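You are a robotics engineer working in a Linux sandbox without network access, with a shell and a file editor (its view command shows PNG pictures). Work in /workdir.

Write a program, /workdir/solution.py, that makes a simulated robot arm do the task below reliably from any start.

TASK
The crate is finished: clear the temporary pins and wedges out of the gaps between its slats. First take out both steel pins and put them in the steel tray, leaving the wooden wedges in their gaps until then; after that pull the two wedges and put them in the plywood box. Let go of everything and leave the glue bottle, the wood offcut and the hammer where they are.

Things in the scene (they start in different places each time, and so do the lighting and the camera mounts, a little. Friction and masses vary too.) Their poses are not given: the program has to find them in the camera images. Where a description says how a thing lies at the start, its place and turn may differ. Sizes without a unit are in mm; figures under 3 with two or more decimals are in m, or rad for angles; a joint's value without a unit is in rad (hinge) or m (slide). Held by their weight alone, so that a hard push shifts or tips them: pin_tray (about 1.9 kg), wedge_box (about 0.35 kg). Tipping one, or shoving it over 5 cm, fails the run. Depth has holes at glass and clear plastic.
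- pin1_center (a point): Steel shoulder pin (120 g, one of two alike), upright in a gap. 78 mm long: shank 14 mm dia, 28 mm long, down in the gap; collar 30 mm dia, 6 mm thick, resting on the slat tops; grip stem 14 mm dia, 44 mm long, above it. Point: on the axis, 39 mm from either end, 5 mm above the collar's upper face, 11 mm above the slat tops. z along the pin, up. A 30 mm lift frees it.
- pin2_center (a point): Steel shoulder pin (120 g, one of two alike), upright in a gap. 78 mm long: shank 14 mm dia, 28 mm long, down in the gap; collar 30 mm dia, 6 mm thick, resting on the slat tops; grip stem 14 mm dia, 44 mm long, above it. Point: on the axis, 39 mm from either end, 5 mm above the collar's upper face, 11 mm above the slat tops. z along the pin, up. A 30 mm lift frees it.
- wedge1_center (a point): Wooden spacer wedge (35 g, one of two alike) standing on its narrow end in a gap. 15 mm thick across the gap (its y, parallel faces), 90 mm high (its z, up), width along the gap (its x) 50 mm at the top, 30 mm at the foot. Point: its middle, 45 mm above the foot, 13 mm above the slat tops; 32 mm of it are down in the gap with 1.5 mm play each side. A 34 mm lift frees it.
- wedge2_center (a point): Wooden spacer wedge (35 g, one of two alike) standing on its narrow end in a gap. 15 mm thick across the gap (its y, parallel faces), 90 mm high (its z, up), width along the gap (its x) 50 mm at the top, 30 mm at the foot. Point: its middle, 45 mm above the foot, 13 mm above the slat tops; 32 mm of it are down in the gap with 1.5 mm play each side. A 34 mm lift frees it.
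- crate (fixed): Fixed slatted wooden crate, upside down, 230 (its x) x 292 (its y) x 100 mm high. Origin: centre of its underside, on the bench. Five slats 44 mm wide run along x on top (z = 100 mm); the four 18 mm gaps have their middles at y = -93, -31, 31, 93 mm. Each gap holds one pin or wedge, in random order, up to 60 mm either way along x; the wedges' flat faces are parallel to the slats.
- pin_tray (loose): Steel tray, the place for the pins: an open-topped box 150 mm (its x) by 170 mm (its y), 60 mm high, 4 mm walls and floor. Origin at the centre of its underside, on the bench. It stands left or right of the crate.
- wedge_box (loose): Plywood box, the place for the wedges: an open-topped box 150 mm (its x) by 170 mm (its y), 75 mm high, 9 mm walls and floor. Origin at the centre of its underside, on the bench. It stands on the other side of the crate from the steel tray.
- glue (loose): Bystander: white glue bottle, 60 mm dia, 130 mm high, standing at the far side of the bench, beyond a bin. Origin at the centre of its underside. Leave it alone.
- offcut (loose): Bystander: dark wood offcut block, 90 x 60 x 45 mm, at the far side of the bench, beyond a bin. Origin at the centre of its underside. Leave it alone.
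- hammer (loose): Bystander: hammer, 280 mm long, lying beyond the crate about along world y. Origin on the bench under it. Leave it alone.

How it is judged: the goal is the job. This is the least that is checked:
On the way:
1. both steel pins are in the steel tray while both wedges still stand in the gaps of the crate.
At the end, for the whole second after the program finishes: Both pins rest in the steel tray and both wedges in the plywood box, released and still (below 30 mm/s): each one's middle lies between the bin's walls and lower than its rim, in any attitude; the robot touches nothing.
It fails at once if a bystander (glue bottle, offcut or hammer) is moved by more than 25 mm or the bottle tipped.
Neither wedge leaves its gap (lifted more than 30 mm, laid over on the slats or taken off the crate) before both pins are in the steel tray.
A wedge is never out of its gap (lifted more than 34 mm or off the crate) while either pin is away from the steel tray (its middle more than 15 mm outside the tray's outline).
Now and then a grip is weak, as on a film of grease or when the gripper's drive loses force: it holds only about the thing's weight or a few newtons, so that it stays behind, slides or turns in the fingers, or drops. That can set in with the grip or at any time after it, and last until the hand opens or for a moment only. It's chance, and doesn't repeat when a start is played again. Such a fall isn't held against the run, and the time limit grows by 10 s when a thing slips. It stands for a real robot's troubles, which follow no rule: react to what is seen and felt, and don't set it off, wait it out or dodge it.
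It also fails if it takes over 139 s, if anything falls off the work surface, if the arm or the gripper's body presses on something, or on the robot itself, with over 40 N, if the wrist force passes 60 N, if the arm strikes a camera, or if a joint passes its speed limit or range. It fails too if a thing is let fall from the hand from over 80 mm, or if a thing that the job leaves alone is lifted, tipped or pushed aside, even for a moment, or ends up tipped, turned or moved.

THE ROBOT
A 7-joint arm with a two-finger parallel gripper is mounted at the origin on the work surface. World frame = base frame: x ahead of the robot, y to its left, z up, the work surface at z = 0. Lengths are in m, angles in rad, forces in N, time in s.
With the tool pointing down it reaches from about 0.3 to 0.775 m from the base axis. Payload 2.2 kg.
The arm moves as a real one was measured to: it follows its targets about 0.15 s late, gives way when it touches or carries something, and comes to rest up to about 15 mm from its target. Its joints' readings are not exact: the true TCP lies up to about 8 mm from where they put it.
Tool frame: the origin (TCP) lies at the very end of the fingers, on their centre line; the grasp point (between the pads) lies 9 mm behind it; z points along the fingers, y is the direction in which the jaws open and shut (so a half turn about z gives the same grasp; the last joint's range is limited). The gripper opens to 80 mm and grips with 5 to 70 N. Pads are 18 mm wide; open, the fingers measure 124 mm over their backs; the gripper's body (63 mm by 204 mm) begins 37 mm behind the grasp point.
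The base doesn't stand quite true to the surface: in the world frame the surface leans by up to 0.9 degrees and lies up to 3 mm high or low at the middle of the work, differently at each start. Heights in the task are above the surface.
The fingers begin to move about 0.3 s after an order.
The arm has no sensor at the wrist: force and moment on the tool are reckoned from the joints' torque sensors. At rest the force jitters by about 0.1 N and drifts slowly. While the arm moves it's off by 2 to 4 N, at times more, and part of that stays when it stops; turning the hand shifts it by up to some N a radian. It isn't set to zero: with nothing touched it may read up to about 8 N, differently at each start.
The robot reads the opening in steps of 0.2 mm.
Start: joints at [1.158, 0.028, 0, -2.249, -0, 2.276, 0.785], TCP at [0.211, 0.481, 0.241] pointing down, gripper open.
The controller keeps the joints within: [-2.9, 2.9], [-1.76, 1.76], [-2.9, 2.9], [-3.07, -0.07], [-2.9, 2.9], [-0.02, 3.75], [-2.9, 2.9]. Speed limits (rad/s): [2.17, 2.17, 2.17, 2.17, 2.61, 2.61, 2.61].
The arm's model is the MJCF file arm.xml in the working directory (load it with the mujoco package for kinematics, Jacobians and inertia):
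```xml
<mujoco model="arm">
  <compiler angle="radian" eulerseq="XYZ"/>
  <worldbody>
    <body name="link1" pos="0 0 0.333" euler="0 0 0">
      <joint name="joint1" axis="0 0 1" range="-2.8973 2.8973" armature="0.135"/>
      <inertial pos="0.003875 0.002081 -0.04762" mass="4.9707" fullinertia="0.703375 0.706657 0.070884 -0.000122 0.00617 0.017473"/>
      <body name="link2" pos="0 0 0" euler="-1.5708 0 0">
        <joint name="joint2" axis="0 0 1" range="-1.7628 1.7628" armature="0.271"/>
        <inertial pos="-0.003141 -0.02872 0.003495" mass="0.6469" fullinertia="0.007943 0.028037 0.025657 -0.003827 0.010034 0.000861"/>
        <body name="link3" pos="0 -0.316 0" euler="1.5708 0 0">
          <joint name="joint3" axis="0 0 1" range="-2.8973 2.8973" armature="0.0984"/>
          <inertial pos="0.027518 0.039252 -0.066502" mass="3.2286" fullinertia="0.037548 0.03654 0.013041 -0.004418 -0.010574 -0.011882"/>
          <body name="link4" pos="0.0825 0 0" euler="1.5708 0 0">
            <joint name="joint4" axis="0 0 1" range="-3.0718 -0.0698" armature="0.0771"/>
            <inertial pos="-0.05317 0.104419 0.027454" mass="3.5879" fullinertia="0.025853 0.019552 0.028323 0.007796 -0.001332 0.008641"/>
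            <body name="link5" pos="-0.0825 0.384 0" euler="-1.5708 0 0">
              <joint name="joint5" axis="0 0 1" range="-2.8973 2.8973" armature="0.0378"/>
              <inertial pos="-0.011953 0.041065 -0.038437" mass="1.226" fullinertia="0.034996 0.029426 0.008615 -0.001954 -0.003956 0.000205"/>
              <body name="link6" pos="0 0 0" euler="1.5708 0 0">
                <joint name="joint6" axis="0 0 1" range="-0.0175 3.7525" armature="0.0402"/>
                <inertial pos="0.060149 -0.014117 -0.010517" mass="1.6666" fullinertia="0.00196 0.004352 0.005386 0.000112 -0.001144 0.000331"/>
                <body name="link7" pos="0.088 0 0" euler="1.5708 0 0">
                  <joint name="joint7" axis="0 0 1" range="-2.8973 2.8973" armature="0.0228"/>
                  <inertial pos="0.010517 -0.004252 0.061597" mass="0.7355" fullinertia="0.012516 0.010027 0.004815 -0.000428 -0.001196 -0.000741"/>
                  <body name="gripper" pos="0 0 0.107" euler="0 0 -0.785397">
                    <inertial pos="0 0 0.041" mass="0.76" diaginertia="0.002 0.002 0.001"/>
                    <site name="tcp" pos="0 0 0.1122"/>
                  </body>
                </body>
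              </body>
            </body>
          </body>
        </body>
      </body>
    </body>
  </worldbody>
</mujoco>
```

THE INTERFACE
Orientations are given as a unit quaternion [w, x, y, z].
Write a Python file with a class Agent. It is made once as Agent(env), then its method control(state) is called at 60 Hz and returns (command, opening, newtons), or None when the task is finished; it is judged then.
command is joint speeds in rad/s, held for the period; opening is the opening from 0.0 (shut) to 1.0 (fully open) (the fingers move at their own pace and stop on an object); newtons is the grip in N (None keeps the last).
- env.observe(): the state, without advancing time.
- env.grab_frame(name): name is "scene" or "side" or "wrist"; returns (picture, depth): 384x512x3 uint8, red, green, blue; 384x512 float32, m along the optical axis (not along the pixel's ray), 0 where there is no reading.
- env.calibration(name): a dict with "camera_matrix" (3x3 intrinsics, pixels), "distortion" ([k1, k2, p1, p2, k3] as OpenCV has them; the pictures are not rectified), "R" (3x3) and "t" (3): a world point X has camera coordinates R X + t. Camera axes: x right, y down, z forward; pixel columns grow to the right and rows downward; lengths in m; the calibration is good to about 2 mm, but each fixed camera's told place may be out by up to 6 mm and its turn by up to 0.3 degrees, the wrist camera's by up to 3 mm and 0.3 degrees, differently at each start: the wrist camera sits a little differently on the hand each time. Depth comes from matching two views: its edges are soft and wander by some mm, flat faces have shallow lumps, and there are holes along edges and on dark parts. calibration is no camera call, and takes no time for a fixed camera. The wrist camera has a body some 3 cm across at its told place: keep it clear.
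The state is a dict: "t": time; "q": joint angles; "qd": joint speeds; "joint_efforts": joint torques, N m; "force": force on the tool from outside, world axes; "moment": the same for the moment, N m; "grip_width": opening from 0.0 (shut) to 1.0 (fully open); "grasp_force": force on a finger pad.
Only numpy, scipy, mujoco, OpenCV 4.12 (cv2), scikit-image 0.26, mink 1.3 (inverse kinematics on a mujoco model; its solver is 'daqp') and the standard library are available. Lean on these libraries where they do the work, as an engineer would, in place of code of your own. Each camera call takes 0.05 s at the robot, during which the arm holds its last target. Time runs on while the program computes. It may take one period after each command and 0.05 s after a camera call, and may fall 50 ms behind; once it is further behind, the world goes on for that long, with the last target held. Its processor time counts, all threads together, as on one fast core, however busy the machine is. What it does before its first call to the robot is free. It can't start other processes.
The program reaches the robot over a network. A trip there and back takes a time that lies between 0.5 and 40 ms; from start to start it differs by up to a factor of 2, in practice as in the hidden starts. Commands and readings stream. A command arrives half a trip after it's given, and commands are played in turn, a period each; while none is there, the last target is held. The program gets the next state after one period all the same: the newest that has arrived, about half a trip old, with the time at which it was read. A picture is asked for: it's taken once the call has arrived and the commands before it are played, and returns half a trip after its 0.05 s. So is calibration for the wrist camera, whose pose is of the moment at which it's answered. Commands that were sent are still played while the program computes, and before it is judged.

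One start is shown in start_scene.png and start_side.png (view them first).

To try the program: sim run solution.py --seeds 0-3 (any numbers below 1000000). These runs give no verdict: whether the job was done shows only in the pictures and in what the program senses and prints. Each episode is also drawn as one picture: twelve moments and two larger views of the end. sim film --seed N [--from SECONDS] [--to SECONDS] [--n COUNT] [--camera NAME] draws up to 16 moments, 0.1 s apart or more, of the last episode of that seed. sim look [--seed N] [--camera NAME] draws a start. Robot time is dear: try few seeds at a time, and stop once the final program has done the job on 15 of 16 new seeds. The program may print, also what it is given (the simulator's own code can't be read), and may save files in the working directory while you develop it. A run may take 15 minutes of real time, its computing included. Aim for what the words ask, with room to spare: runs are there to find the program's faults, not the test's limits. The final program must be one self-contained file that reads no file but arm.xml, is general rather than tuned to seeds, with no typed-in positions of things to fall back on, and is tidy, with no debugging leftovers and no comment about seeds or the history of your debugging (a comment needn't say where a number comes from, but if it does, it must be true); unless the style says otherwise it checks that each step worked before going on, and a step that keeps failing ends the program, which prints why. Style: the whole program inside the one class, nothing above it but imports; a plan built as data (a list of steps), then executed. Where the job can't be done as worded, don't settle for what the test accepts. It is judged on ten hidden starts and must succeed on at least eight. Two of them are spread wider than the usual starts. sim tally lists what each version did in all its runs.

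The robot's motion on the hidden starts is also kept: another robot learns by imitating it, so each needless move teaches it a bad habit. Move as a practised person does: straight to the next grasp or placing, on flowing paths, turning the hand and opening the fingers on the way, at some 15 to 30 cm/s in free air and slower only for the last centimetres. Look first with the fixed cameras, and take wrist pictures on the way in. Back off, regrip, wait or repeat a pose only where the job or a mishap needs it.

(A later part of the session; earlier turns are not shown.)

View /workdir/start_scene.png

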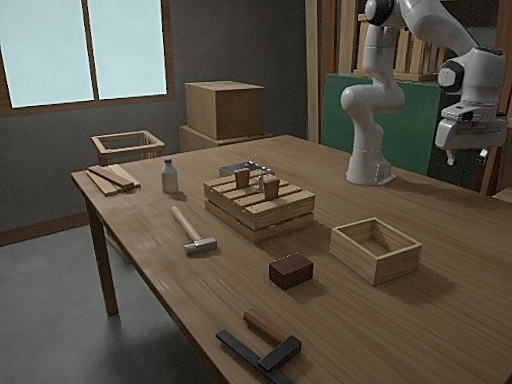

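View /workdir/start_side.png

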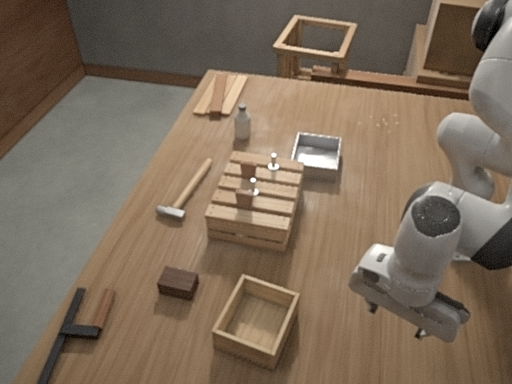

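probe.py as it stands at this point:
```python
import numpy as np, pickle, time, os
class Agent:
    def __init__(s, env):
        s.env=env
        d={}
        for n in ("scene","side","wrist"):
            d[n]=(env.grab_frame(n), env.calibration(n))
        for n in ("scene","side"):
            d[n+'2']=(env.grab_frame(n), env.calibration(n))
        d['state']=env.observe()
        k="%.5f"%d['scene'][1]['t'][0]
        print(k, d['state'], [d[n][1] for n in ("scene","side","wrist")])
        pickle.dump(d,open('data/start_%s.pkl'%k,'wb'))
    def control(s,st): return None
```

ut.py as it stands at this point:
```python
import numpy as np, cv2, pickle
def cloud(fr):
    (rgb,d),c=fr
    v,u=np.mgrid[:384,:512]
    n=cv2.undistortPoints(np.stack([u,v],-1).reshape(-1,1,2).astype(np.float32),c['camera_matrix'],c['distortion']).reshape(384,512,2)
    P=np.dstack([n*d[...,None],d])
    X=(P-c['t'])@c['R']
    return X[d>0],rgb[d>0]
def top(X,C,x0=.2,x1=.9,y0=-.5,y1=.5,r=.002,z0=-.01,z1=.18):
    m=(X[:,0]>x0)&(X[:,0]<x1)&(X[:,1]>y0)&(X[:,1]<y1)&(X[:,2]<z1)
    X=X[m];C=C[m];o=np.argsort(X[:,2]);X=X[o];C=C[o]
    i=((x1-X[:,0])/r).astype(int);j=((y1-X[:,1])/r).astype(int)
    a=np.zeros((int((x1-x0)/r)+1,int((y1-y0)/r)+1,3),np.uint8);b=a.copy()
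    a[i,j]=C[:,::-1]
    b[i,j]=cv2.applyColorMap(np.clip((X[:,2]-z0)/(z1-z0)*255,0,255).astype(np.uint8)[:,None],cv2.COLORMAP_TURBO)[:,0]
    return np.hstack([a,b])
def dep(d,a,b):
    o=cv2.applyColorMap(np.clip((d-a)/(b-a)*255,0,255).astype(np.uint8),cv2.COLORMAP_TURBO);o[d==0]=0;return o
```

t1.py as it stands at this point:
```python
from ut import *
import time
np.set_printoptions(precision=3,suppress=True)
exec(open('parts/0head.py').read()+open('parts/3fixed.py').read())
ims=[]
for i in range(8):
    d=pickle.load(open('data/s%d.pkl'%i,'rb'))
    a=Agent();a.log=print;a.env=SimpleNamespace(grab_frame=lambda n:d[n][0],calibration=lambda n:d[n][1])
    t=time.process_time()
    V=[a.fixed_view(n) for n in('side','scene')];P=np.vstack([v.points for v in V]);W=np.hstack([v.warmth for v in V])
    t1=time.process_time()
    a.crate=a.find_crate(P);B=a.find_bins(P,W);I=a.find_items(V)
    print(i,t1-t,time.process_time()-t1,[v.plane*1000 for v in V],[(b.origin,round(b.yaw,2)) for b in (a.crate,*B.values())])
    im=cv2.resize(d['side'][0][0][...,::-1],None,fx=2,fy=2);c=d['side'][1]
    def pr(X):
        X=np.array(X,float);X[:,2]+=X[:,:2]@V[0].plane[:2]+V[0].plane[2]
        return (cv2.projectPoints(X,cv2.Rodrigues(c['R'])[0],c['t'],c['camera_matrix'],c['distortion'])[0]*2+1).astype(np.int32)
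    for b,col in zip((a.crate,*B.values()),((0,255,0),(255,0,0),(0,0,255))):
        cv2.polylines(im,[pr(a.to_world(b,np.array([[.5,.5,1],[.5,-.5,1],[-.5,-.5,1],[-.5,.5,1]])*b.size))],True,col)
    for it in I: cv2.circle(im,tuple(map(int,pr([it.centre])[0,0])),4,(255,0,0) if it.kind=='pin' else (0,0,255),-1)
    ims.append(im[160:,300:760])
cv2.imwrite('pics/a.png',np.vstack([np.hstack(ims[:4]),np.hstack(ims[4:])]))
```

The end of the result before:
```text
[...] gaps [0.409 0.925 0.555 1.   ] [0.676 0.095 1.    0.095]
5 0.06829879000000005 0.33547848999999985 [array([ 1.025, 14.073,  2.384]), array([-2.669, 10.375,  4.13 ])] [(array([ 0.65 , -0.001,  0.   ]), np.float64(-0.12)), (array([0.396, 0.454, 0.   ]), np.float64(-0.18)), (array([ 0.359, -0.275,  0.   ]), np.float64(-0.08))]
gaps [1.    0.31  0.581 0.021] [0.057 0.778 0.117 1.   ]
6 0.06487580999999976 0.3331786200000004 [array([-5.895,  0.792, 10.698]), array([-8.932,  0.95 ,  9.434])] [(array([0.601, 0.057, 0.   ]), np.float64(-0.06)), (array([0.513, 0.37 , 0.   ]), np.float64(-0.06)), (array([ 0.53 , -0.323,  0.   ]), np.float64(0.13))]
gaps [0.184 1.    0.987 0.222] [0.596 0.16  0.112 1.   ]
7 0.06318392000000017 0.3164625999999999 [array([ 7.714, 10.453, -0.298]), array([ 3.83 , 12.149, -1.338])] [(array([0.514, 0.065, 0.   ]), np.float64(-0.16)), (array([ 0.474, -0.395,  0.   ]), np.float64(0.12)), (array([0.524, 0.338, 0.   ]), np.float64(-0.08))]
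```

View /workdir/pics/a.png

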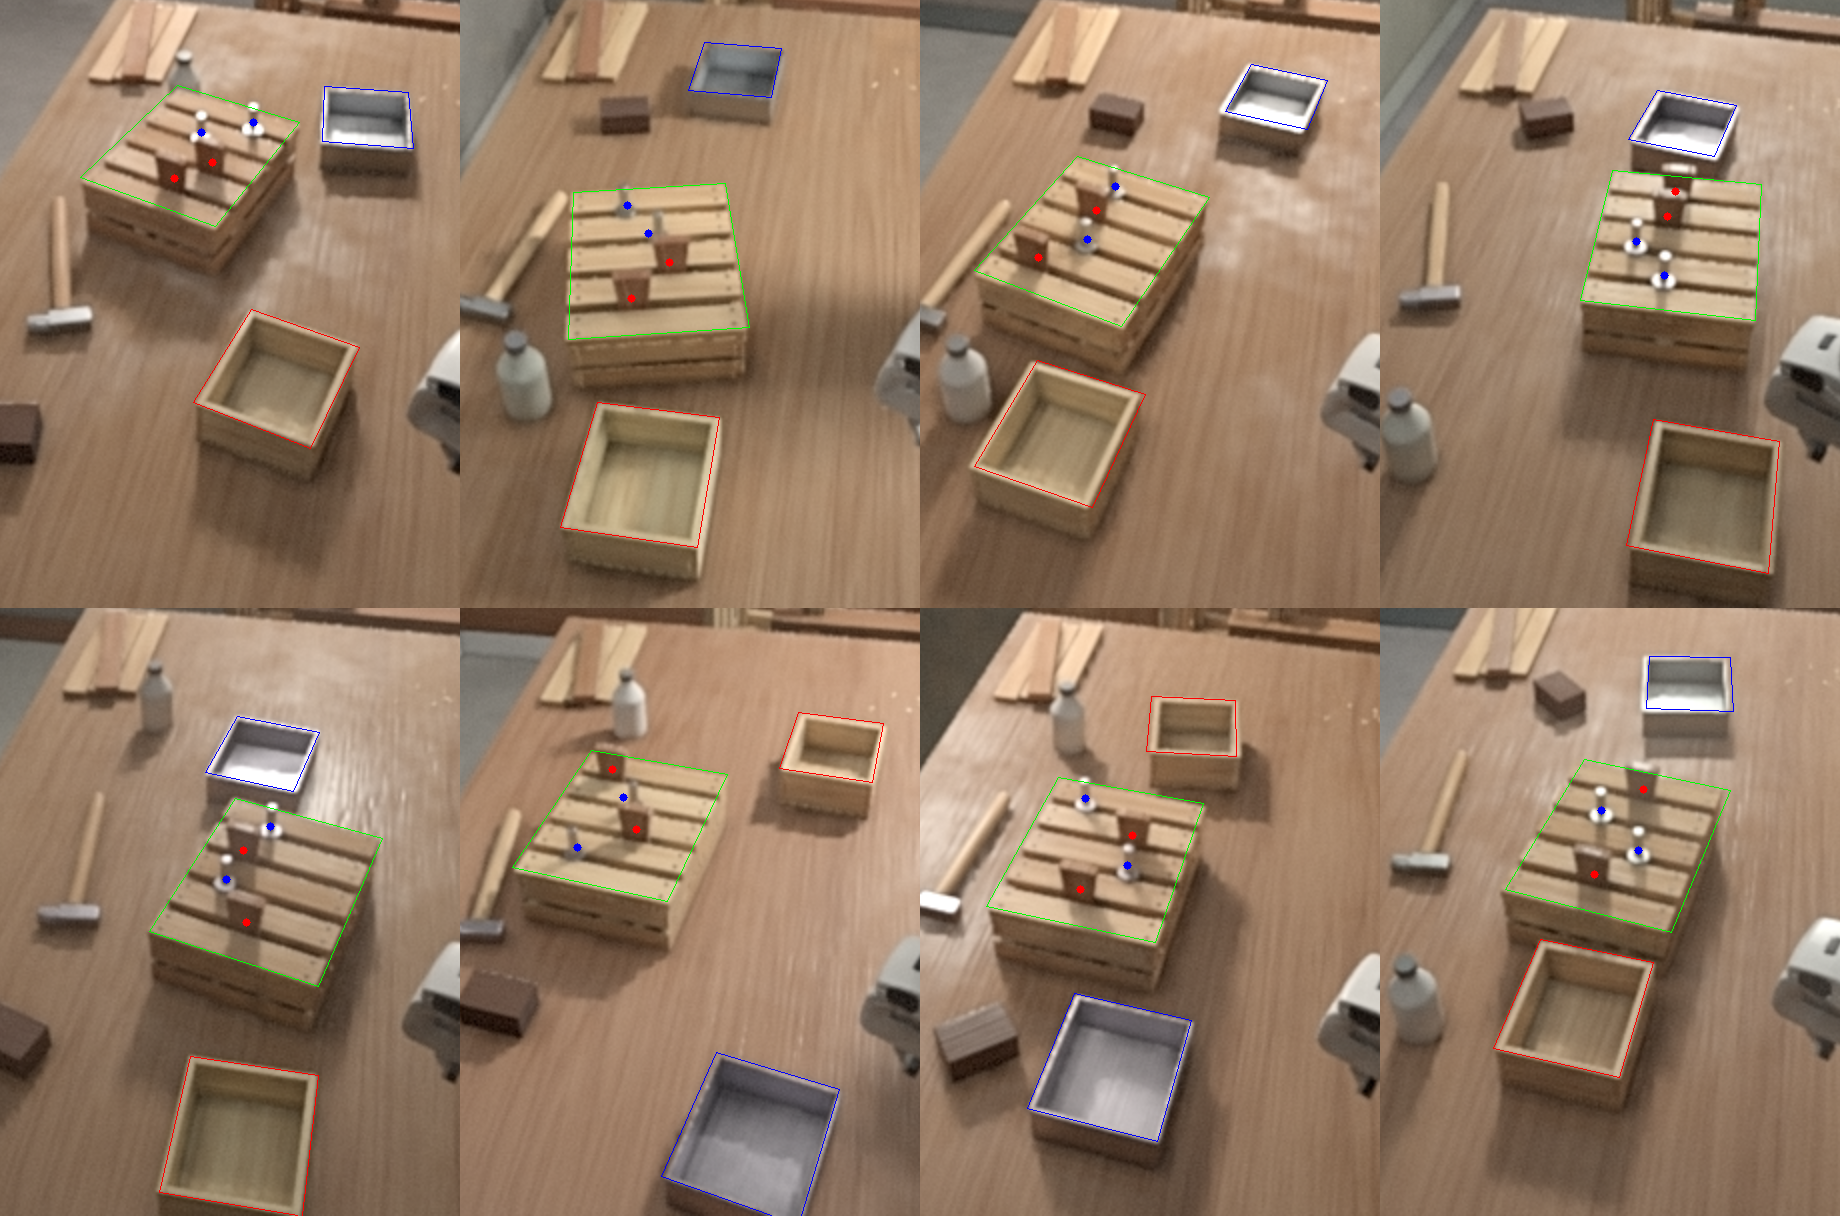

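```bash
cd /workdir; cat > probe_body.py <<'E'
    def log(self,*a): print(*a)
    def __init__(self, env):
        self.env=env
        self.model=mujoco.MjModel.from_xml_path("arm.xml"); self.data=mujoco.MjData(self.model)
        self.ik=mink.Configuration(self.model)
        self.task=mink.FrameTask("tcp","site",1.0,0.3,lm_damping=0.01); self.post=mink.PostureTask(self.model,cost=[0,0,0.01,0,0,0,0],gain=0.05)
        V=[self.fixed_view(n) for n in('side','scene')];P=np.vstack([v.points for v in V]);W=np.hstack([v.warmth for v in V])
        self.crate=self.find_crate(P);self.bins=self.find_bins(P,W);self.items=self.find_items(V)
        self.cal=env.calibration('wrist')
        self.state=env.observe(); self.target=self.state['q'].copy(); self.ik.update(self.target); self.post.set_target(self.target)
        p,R=self.fk(self.target); self.rest=np.r_[p,np.arctan2(R[1,0],R[0,0])]
        self.strokes=[];self.clock=0;self.opening=1;self.L=[];self.pics=[];self.g=self.run()
    def fk(self,q):
        self.data.qpos[:]=q;mujoco.mj_kinematics(self.model,self.data);return self.data.site_xpos[0].copy(),self.data.site_xmat[0].reshape(3,3).copy()
    def prog(self,t,T,r):
        def f(t): return 0 if t<=0 else (t/2-r/(2*np.pi)*np.sin(np.pi*t/r) if t<r else t-r/2)
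        return (f(t)-f(t-T))/T
    def go(self,goal,v=.28,pics=(),rest=1.0):
        d=np.array(goal)-self.rest-sum(s[2] for s in self.strokes);T=max(.35,np.linalg.norm(d[:3])/v)
        self.strokes.append((self.clock,T,d));end=self.clock+T+.35
        for p in pics:
            while self.clock<end-p: yield
            self.pic()
        while self.clock<end+rest: yield
        if pics:self.pic()
    def pic(self):
        a=self.state;f=self.env.grab_frame('wrist');self.pics.append((f,a,self.env.observe()))
    def run(self):
        y=self.crate.yaw;p=self.items[0].centre;w=self.items[3].centre;b=self.bins['pin'].origin
        self.opening=.5
        yield from self.go([*p[:2],.24,y],pics=(.9,.6,.3,0))
        yield from self.go([*p[:2],.185,y],pics=(.3,))
        yield from self.go([p[0]+.004,p[1]+.004,.185,y])
        yield from self.go([*w[:2],.23,y],pics=(.2,))
        yield from self.go([*w[:2],.19,y],pics=(.2,))
        self.opening=0
        yield from self.go([*b[:2],.21,y],pics=(.5,.2,))
        self.opening=.5
        yield from self.go([*b[:2],.10,y],pics=(.2,))
        import pickle;pickle.dump((self.L,self.pics,self.cal,self.crate,self.bins,self.items),open('data/m_%.2f.pkl'%self.crate.origin[0],'wb'))
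    def control(self,st):
        self.state=st
        try: next(self.g)
        except StopIteration: return None
        self.clock+=self.DT
        x=self.rest+sum(d*self.prog(self.clock-t,T,.35) for t,T,d in self.strokes)
        self.task.set_target(mink.SE3.from_rotation_and_translation(mink.SO3.from_matrix(self.turn(x[3])@np.diag([1.,-1,-1])),x[:3]))
        v=mink.solve_ik(self.ik,[self.task,self.post],self.DT,'daqp',damping=1e-5);self.ik.integrate_inplace(v,self.DT)
        self.L.append((st,self.ik.q.copy(),x,self.opening))
        return v,self.opening,40
E
cat parts/0head.py parts/3fixed.py probe_body.py > probe.py; sim run probe.py --seeds 4-5; ls data pics
```

```text
seed 4: ran (17.73 s, 0.35 s of it while the program computed)
  peaks (forces smoothed over 0.04 s; joint_speed as a share of its limit): {'wrist_N': 2.24, 'joint_speed': 0.31}
  printed:
    gaps [0.99999755 0.14150497 0.71098241 0.01076554] [0.06852613 0.70370204 0.16555181 1.        ]
seed 5: ran (17.87 s, 0.37 s of it while the program computed)
  peaks (forces smoothed over 0.04 s; joint_speed as a share of its limit): {'wrist_N': 2.32, 'joint_speed': 0.37}
  printed:
    gaps [0.44519223 0.91000044 0.5876956  0.99999337] [0.62676598 0.0998834  1.         0.12306014]
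seed 4 drawn, picture: /workdir/pics/film_10_4.png
seed 5 drawn, picture: /workdir/pics/film_10_5.png
2 run
data:
m_0.46.pkl
m_0.65.pkl
s0.pkl
s1.pkl
s2.pkl
s3.pkl
s4.pkl
s5.pkl
s6.pkl
s7.pkl

pics:
a.png
b.png
c.png
film_10_4.png
film_10_5.png
```

```bash
cd /workdir; cat >> ut.py <<'E'
import mujoco
_m=mujoco.MjModel.from_xml_path('/workdir/arm.xml');_d=mujoco.MjData(_m)
def fk(q):
    _d.qpos[:]=q;mujoco.mj_kinematics(_m,_d);return _d.site_xpos[0].copy(),_d.site_xmat[0].reshape(3,3).copy()
def plot(t,Y,name,W=1600,H=220):
    Y=np.array(Y,float).reshape(len(t),-1);im=np.full((H,W,3),255,np.uint8);lo,hi=Y.min(),Y.max()+1e-9
    fx=lambda t:50+(t-T[0])/(T[-1]-T[0])*(W-60);fy=lambda y:H-10-(y-lo)/(hi-lo)*(H-25);T=t
    for s in range(int(t[0])+1,int(t[-1])+1): cv2.line(im,(int(fx(s)),0),(int(fx(s)),H),(225,)*3);cv2.putText(im,str(s),(int(fx(s)),H-1),0,.35,(0,0,0))
    for y in (*np.linspace(lo,hi,5),0): cv2.line(im,(50,int(fy(y))),(W,int(fy(y))),(225 if y else 150,)*3);cv2.putText(im,'%.3g'%y,(0,int(fy(y))),0,.4,(0,0,0))
    for k,c in zip(range(Y.shape[1]),[(0,0,255),(0,160,0),(255,0,0),(0,0,0),(200,0,200),(0,180,220),(200,200,0)]):
        cv2.polylines(im,[np.c_[fx(t),fy(Y[:,k])].astype(np.int32)],False,c,1,cv2.LINE_AA)
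    cv2.putText(im,name,(60,12),0,.5,(0,0,0));return im
np.set_printoptions(precision=3,suppress=True,linewidth=160)
E
python -c "
from ut import *
o=[]
for f in ('0.46','0.65'):
  L,pics,cal,*_=pickle.load(open('data/m_%s.pkl'%f,'rb'))
  t=np.array([l[0]['t'] for l in L]);q=np.array([l[0]['q'] for l in L]);qr=np.array([l[1] for l in L]);x=np.array([l[2] for l in L])
  qd=np.array([np.interp(t-.17,t,qr[:,k]) for k in range(7)]).T
  p=np.array([fk(a)[0] for a in q]);pd=np.array([fk(a)[0] for a in qd])
  o+=[plot(t,x[:,:3],'x',H=120),plot(t,(p-pd)*1e3,'err'),plot(t,(q-qd)*1e3,'qerr'),plot(t,[l[0]['force'] for l in L],'F',H=150)]
  print([round(b['t']-a['t'],3) for _,a,b in pics])
  ims=[np.vstack([f[0][...,::-1],dep(f[1],.08,.36)]) for f,a,b in pics]
  ims=[ims[i] for i in (0,1,2,4,6,7,10,11,13,15)]
  cv2.imwrite('pics/w%s.png'%f,cv2.resize(np.vstack([np.hstack(ims[:5]),np.hstack(ims[5:])]),None,fx=.78,fy=.78))
cv2.imwrite('pics/a.png',np.vstack(o))
"
```

View /workdir/pics/a.png

View /workdir/pics/w0.46.png

View /workdir/pics/w0.65.png

```text
[0.05, 0.05, 0.05, 0.05, 0.058, 0.05, 0.05, 0.05, 0.05, 0.05, 0.058, 0.05, 0.05, 0.05, 0.05, 0.058]
[0.05, 0.05, 0.05, 0.05, 0.05, 0.058, 0.05, 0.05, 0.05, 0.05, 0.05, 0.058, 0.05, 0.05, 0.05, 0.05]
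```

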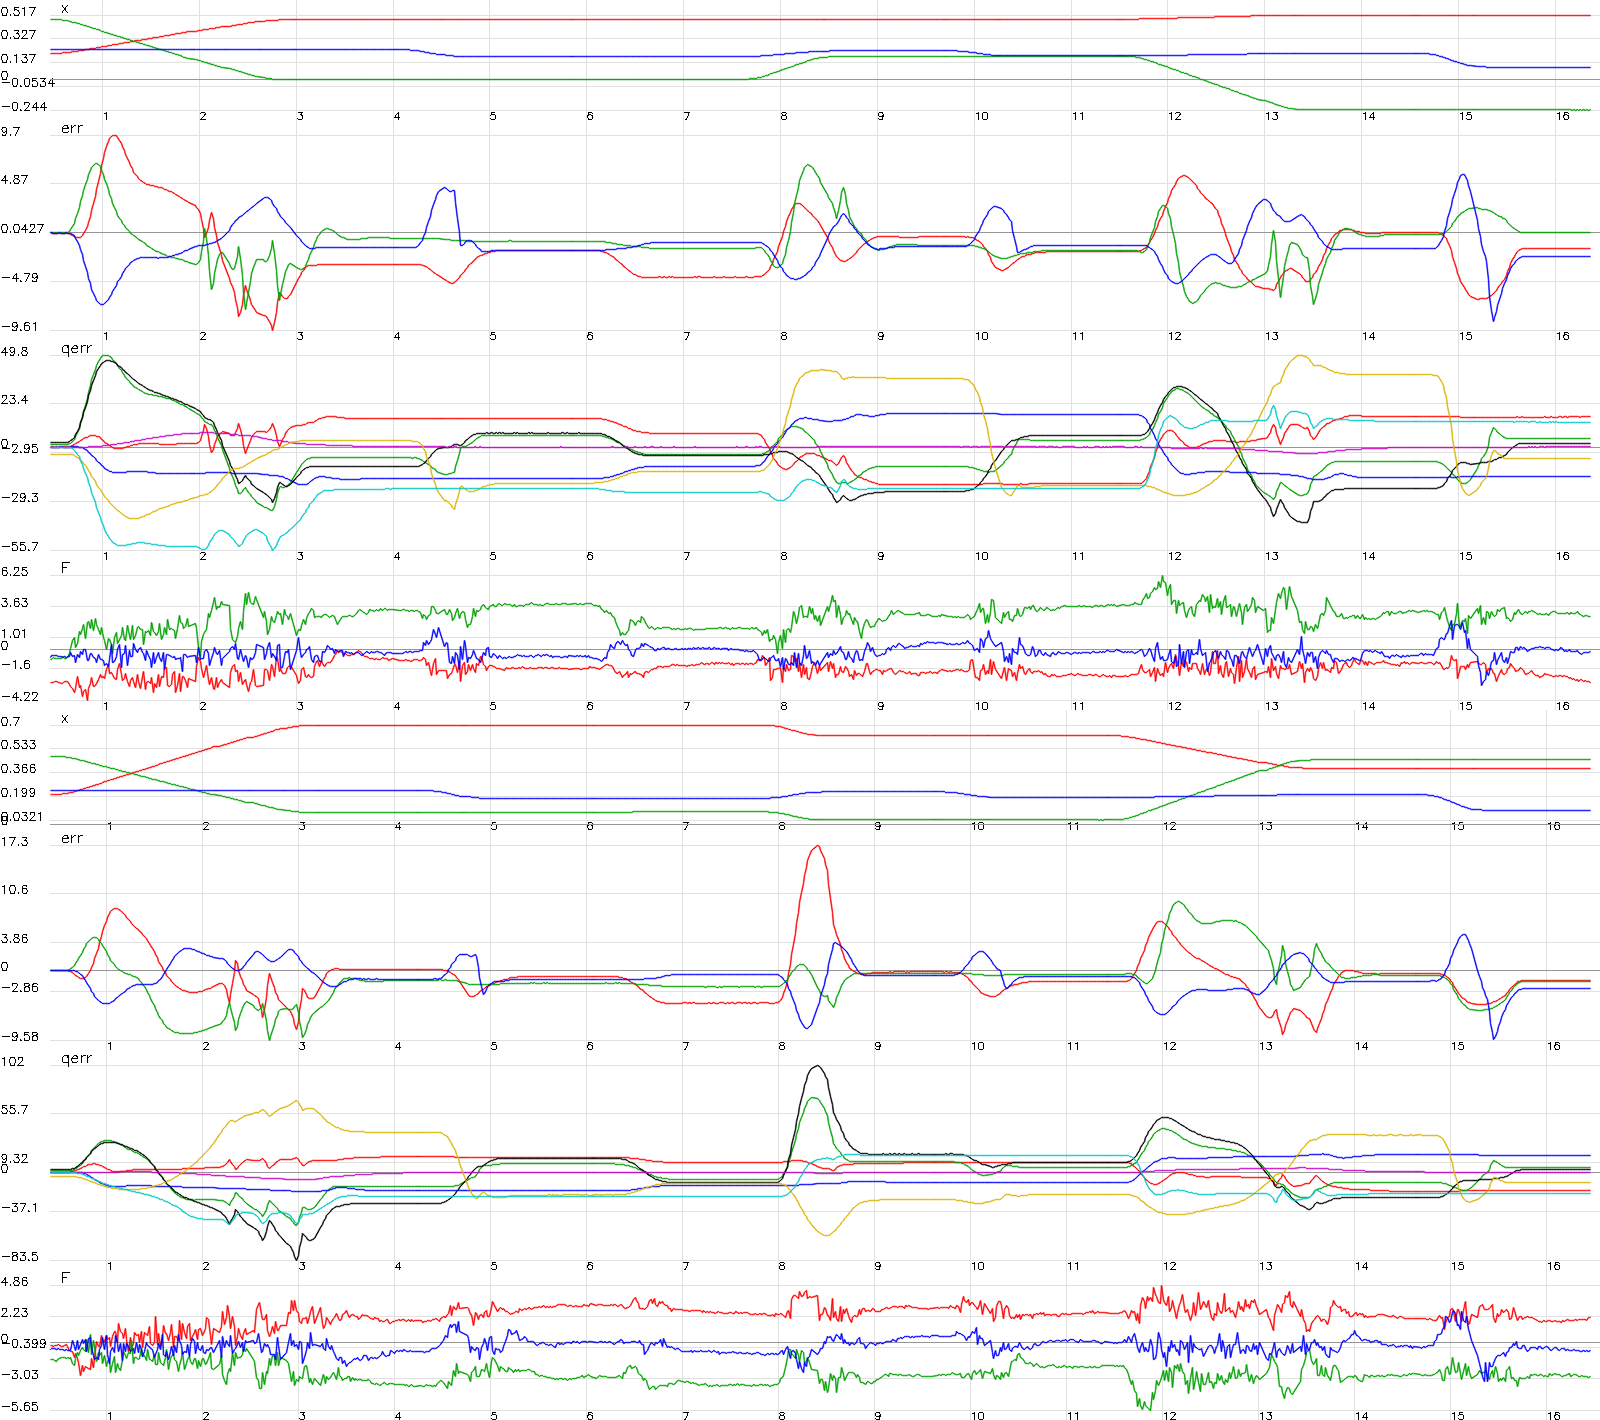

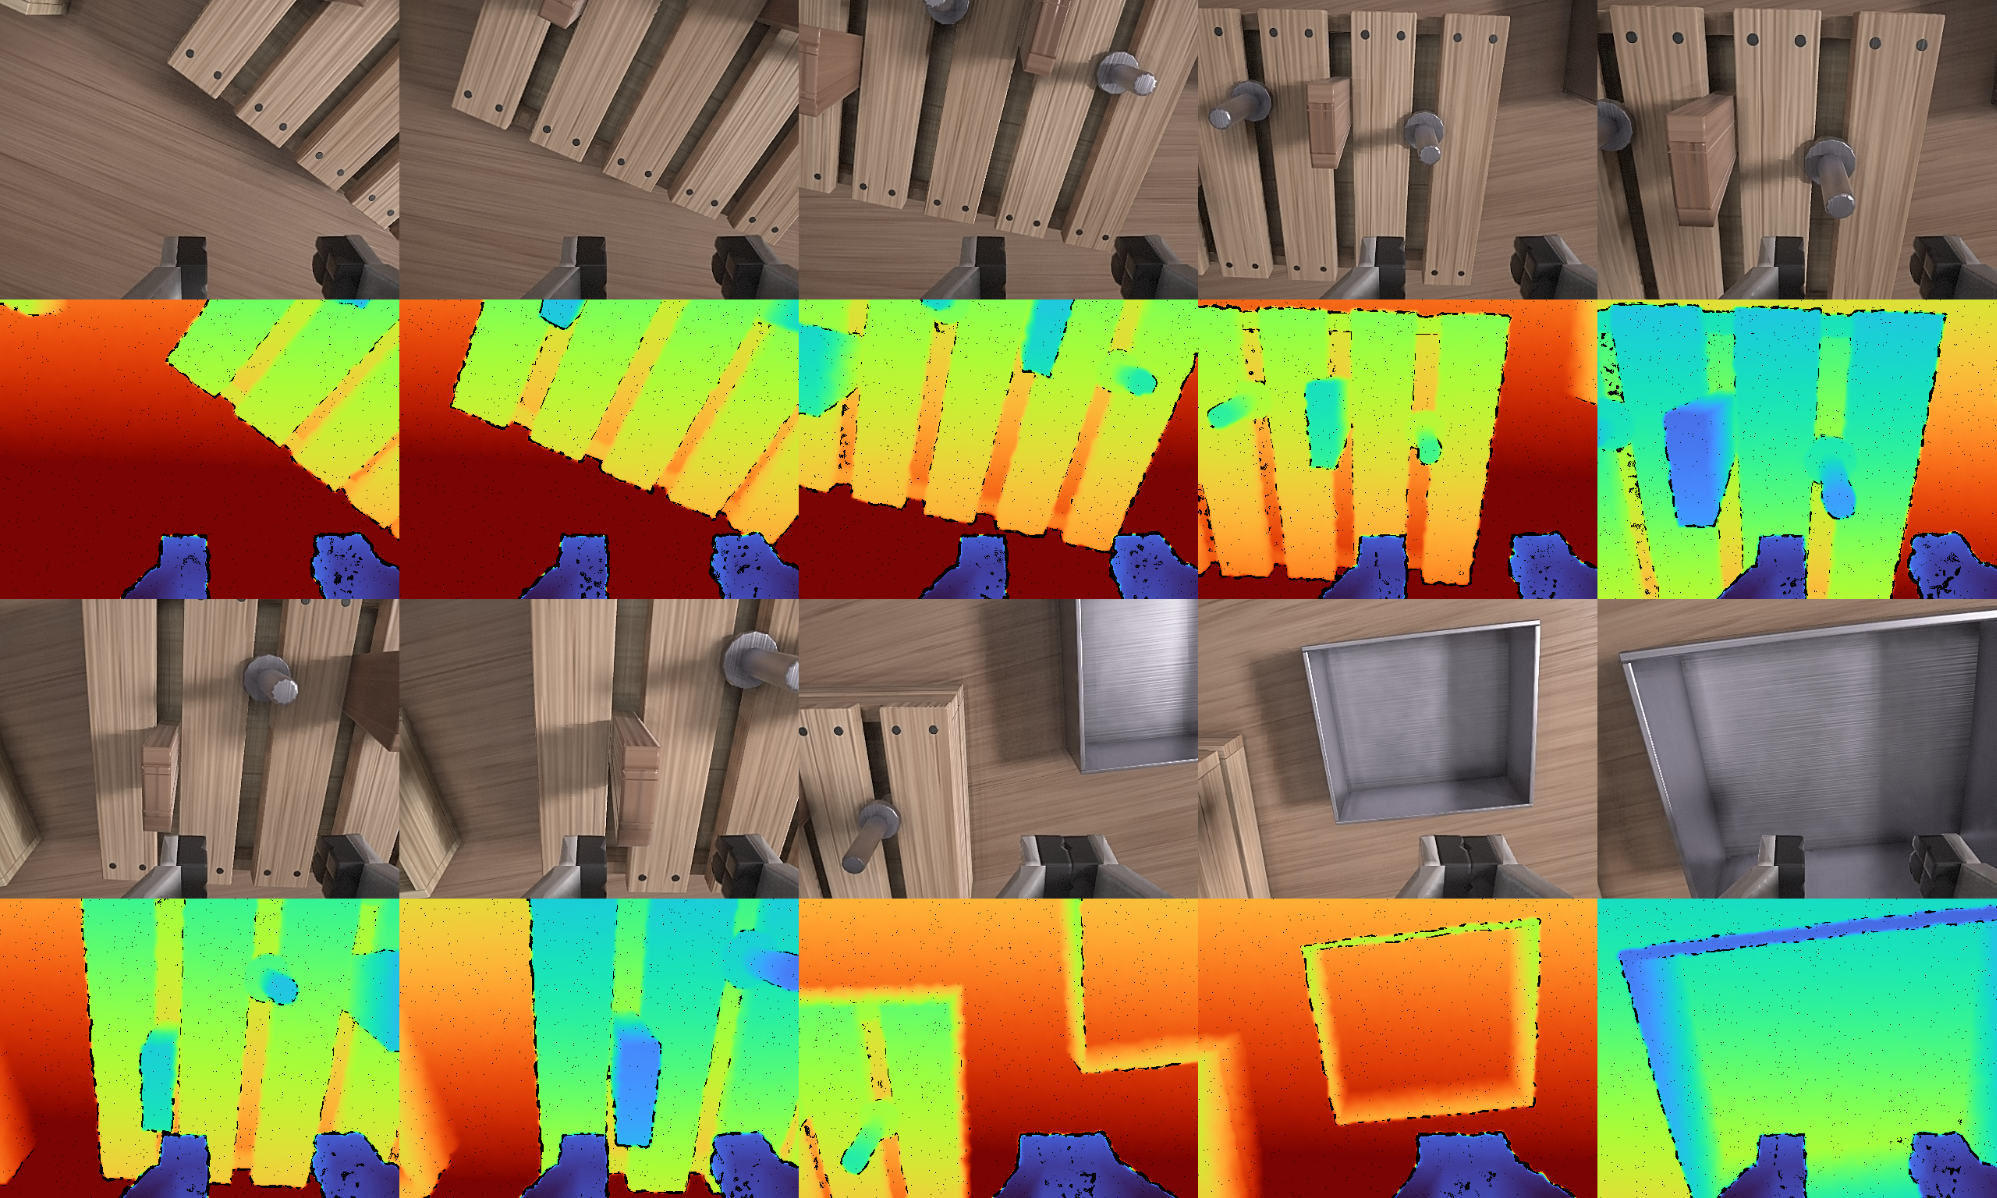

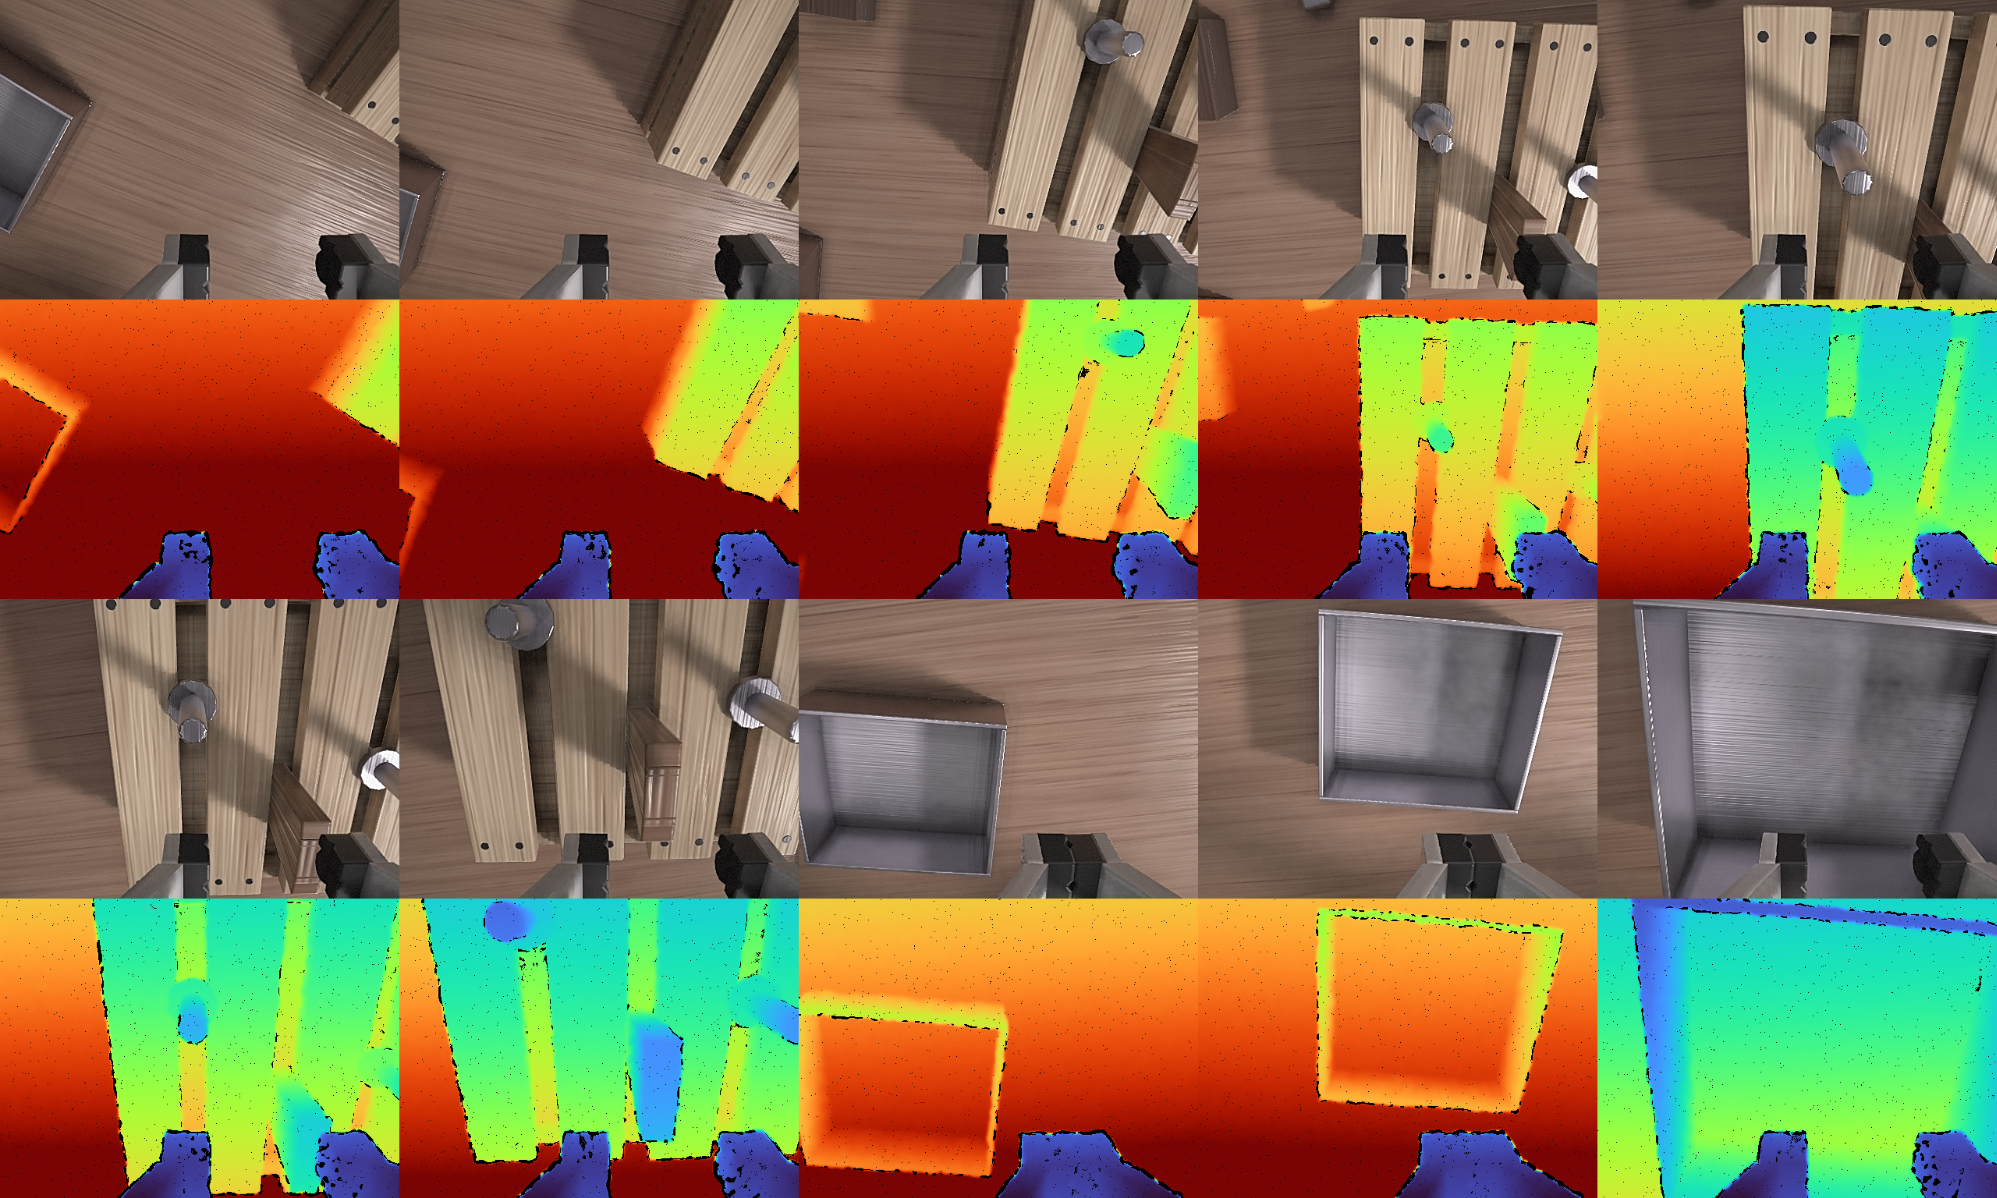

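```bash
cd /workdir; cat > t2.py <<'E'
from ut import *
from scipy.spatial.transform import Rotation as Ro
for f in ('0.46','0.65'):
  L,pics,cal,crate,bins,items=pickle.load(open('data/m_%s.pkl'%f,'rb'))
  t=np.array([l[0]['t'] for l in L]);q=np.array([l[0]['q'] for l in L])
  p,R=fk(q[0]);Rc=R.T@cal['R'].T;pc=R.T@(-cal['R'].T@cal['t']-p)
  print(items[0].centre)
  for k,(fr,a,b) in enumerate(pics):
    o=[]
    for off in (-.04,-.02,0,.02):
      p,R=fk([np.interp(b['t']-.05+off,t,q[:,j]) for j in range(7)])
      c=dict(cal);c['R']=(R@Rc).T;c['t']=-c['R']@(p+R@pc)
      X,C=cloud((fr,c));X=X[((X-p)@R)[:,2]>.012]
      Y=X[np.linalg.norm(X[:,:2]-items[0].centre[:2],axis=1)<.03]
      if len(Y)<300 or (Y[:,2]>.13).sum()<50: continue
      z=np.sort(Y[:,2])[-60];Y=Y[Y[:,2]>z-.004];o.append(Y.mean(0)*1000)
    if k>=12: Z=X[X[:,2]<.02]
    else: Z=X[abs(X[:,2]-.1)<.015]
    pl=0
    if len(Z)>100:
      A=np.c_[Z[:,:2]-p[:2],np.ones(len(Z))];pl=np.linalg.lstsq(A,Z[:,2],rcond=None)[0]
      for _ in range(3): m=abs(A@pl-Z[:,2])<.002;pl=np.linalg.lstsq(A[m],Z[m,2],rcond=None)[0]
      pl=np.r_[pl,(A@pl-Z[:,2])[m].std()]
    print(k,np.round(np.ravel(o),1),'tilt',R[:2,2],'plane',np.round(pl*1000,1))
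  w=np.array([l[0]['grip_width'] for l in L]);op=np.array([l[3] for l in L]);g=np.array([l[0]['grasp_force'] for l in L])
  i=np.flatnonzero(op==0)[0];print(w[i:i+70:3],g[i:i+70:3])
E
python t2.py
```

```text
[ 0.478 -0.002  0.112]
0 [] tilt [-0.027 -0.005] plane [  4.4  -7.5 104.2   0.7]
1 [] tilt [-0.015  0.005] plane [  3.8  -8.8 104.3   0.7]
2 [476.7   8.9 154.1 478.4   4.  154.3 480.1  -1.1 154.5 482.   -6.6 154.7] tilt [0.    0.008] plane [  1.5 -11.3 104.2   0.7]
3 [477.2   1.3 155.8 478.7  -0.7 155.6 479.8  -2.3 155.8 480.5  -3.2 156.4] tilt [0.001 0.004] plane [ -0.5 -12.9 103.9   0.7]
4 [479.4  -1.6 158.7 479.4  -1.6 158.7 479.4  -1.6 158.7 479.4  -1.6 158.7] tilt [-0.001  0.002] plane [ -0.4 -13.  104.1   0.7]
5 [479.7  -1.7 160.8 479.5  -1.7 158.9 479.3  -1.8 156.8 479.2  -1.8 154. ] tilt [-0.012  0.002] plane [ -1.2 -12.9 101.2   0.7]
6 [479.7  -1.3 154.4 479.7  -1.3 154.4 479.7  -1.3 154.4 479.7  -1.3 154.4] tilt [-0.018 -0.   ] plane [ -0.  -11.6 104.2   0.7]
7 [] tilt [0.027 0.008] plane [  3.5  -9.6 105.6   0.7]
8 [] tilt [0.022 0.009] plane [  3.9  -9.8 103.9   0.7]
9 [] tilt [-0.008 -0.002] plane [  1.3 -10.8 101.6   0.7]
10 [] tilt [-0.018 -0.005] plane [  3.1  -9.7 104.    0.7]
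11 [477.9   6.2 151.4 478.3   0.6 151.9 478.7  -4.8 152.4 479.3 -10.3 152.7] tilt [ 0.013 -0.005] plane [ -1.4 -17.4 105.    0.7]
12 [] tilt [ 0.03  -0.016] plane [ -0.3 -35.7   7.1   1. ]
13 [] tilt [ 0.021 -0.013] plane [ -5.6 -18.1   4.9   0.7]
14 [] tilt [-0.019  0.003] plane [ -5.2 -37.3   2.    1. ]
15 [] tilt [-0.011 -0.002] plane [-12.6 -36.4   8.6   1. ]
[0.499 0.499 0.499 0.499 0.499 0.499 0.499 0.472 0.423 0.365 0.304 0.243 0.183 0.119 0.058 0.021 0.006 0.006 0.006 0.006 0.006 0.006 0.006 0.006] [0. 0. 0. 0. 0. 0. 0. 0. 0. 0. 0. 0. 0. 0. 0. 0. 0. 0. 0. 0. 0. 0. 0. 0.]
[0.696 0.086 0.112]
0 [] tilt [0.02  0.005] plane [-63.5 -66.4 101.1   1. ]
1 [] tilt [0.037 0.004] plane [ 15.1   1.6 104.1   0.7]
2 [701.8  85.6 153.9 705.2  81.9 154.2 708.6  78.  154.4 712.2  73.7 154.7] tilt [ 0.039 -0.004] plane [ 14.2  -1.5 103.8   0.7]
3 [704.2  80.3 156.9 706.   79.4 157.4 707.5  78.5 157.6 708.8  78.  157.5] tilt [ 0.032 -0.01 ] plane [ 11.9  -3.6 103.1   0.7]
4 [708.1  78.9 159.1 708.1  78.9 159.1 708.1  78.9 159.1 708.1  78.9 159.1] tilt [ 0.023 -0.007] plane [ 13.1  -3.9 103.4   0.7]
5 [708.7  77.4 159.6 708.2  77.3 157.4 707.6  77.1 154.6 706.9  77.  151.5] tilt [ 0.001 -0.009] plane [ 7.2 -4.6 99.   0.7]
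6 [708.4  78.  153.8 708.4  78.1 153.8 708.4  78.1 153.8 708.4  78.1 153.8] tilt [-0.015 -0.012] plane [ 12.5  -3.9 103.4   0.7]
7 [712.7  83.5 149.7 709.9  79.9 152.1 707.3  76.2 154.4 704.2  72.5 157.2] tilt [-0.022 -0.008] plane [ 11.6  -4.  106.    0.7]
8 [707.7  75.2 152.5 707.7  75.2 152.5 707.7  75.3 152.5 707.7  75.2 152.5] tilt [-0.018 -0.004] plane [ 11.5  -2.8 102.    0.7]
9 [708.1  75.5 157.3 707.9  75.5 155.  707.7  75.4 152.7 707.6  75.4 150.1] tilt [-0.019 -0.004] plane [11.  -2.5 99.4  0.7]
10 [707.7  76.1 152.8 707.7  76.1 152.8 707.7  76.1 152.8 707.7  76.1 152.8] tilt [-0.017 -0.004] plane [ 11.2  -2.3 102.    0.7]
11 [] tilt [-0.016 -0.005] plane 0
12 [] tilt [0.002 0.01 ] plane [17.5 10.9  6.6  0.7]
13 [] tilt [0.01  0.019] plane [18.5  9.9  7.4  0.8]
14 [] tilt [-0.019 -0.013] plane [25.6 -5.8  4.2  1. ]
15 [] tilt [-0.013 -0.004] plane [19.8 -4.5 10.9  1. ]
[0.499 0.499 0.499 0.499 0.499 0.499 0.499 0.472 0.423 0.365 0.304 0.243 0.183 0.119 0.058 0.021 0.006 0.006 0.006 0.006 0.006 0.006 0.006 0.006] [0. 0. 0. 0. 0. 0. 0. 0. 0. 0. 0. 0. 0. 0. 0. 0. 0. 0. 0. 0. 0. 0. 0. 0.]
```

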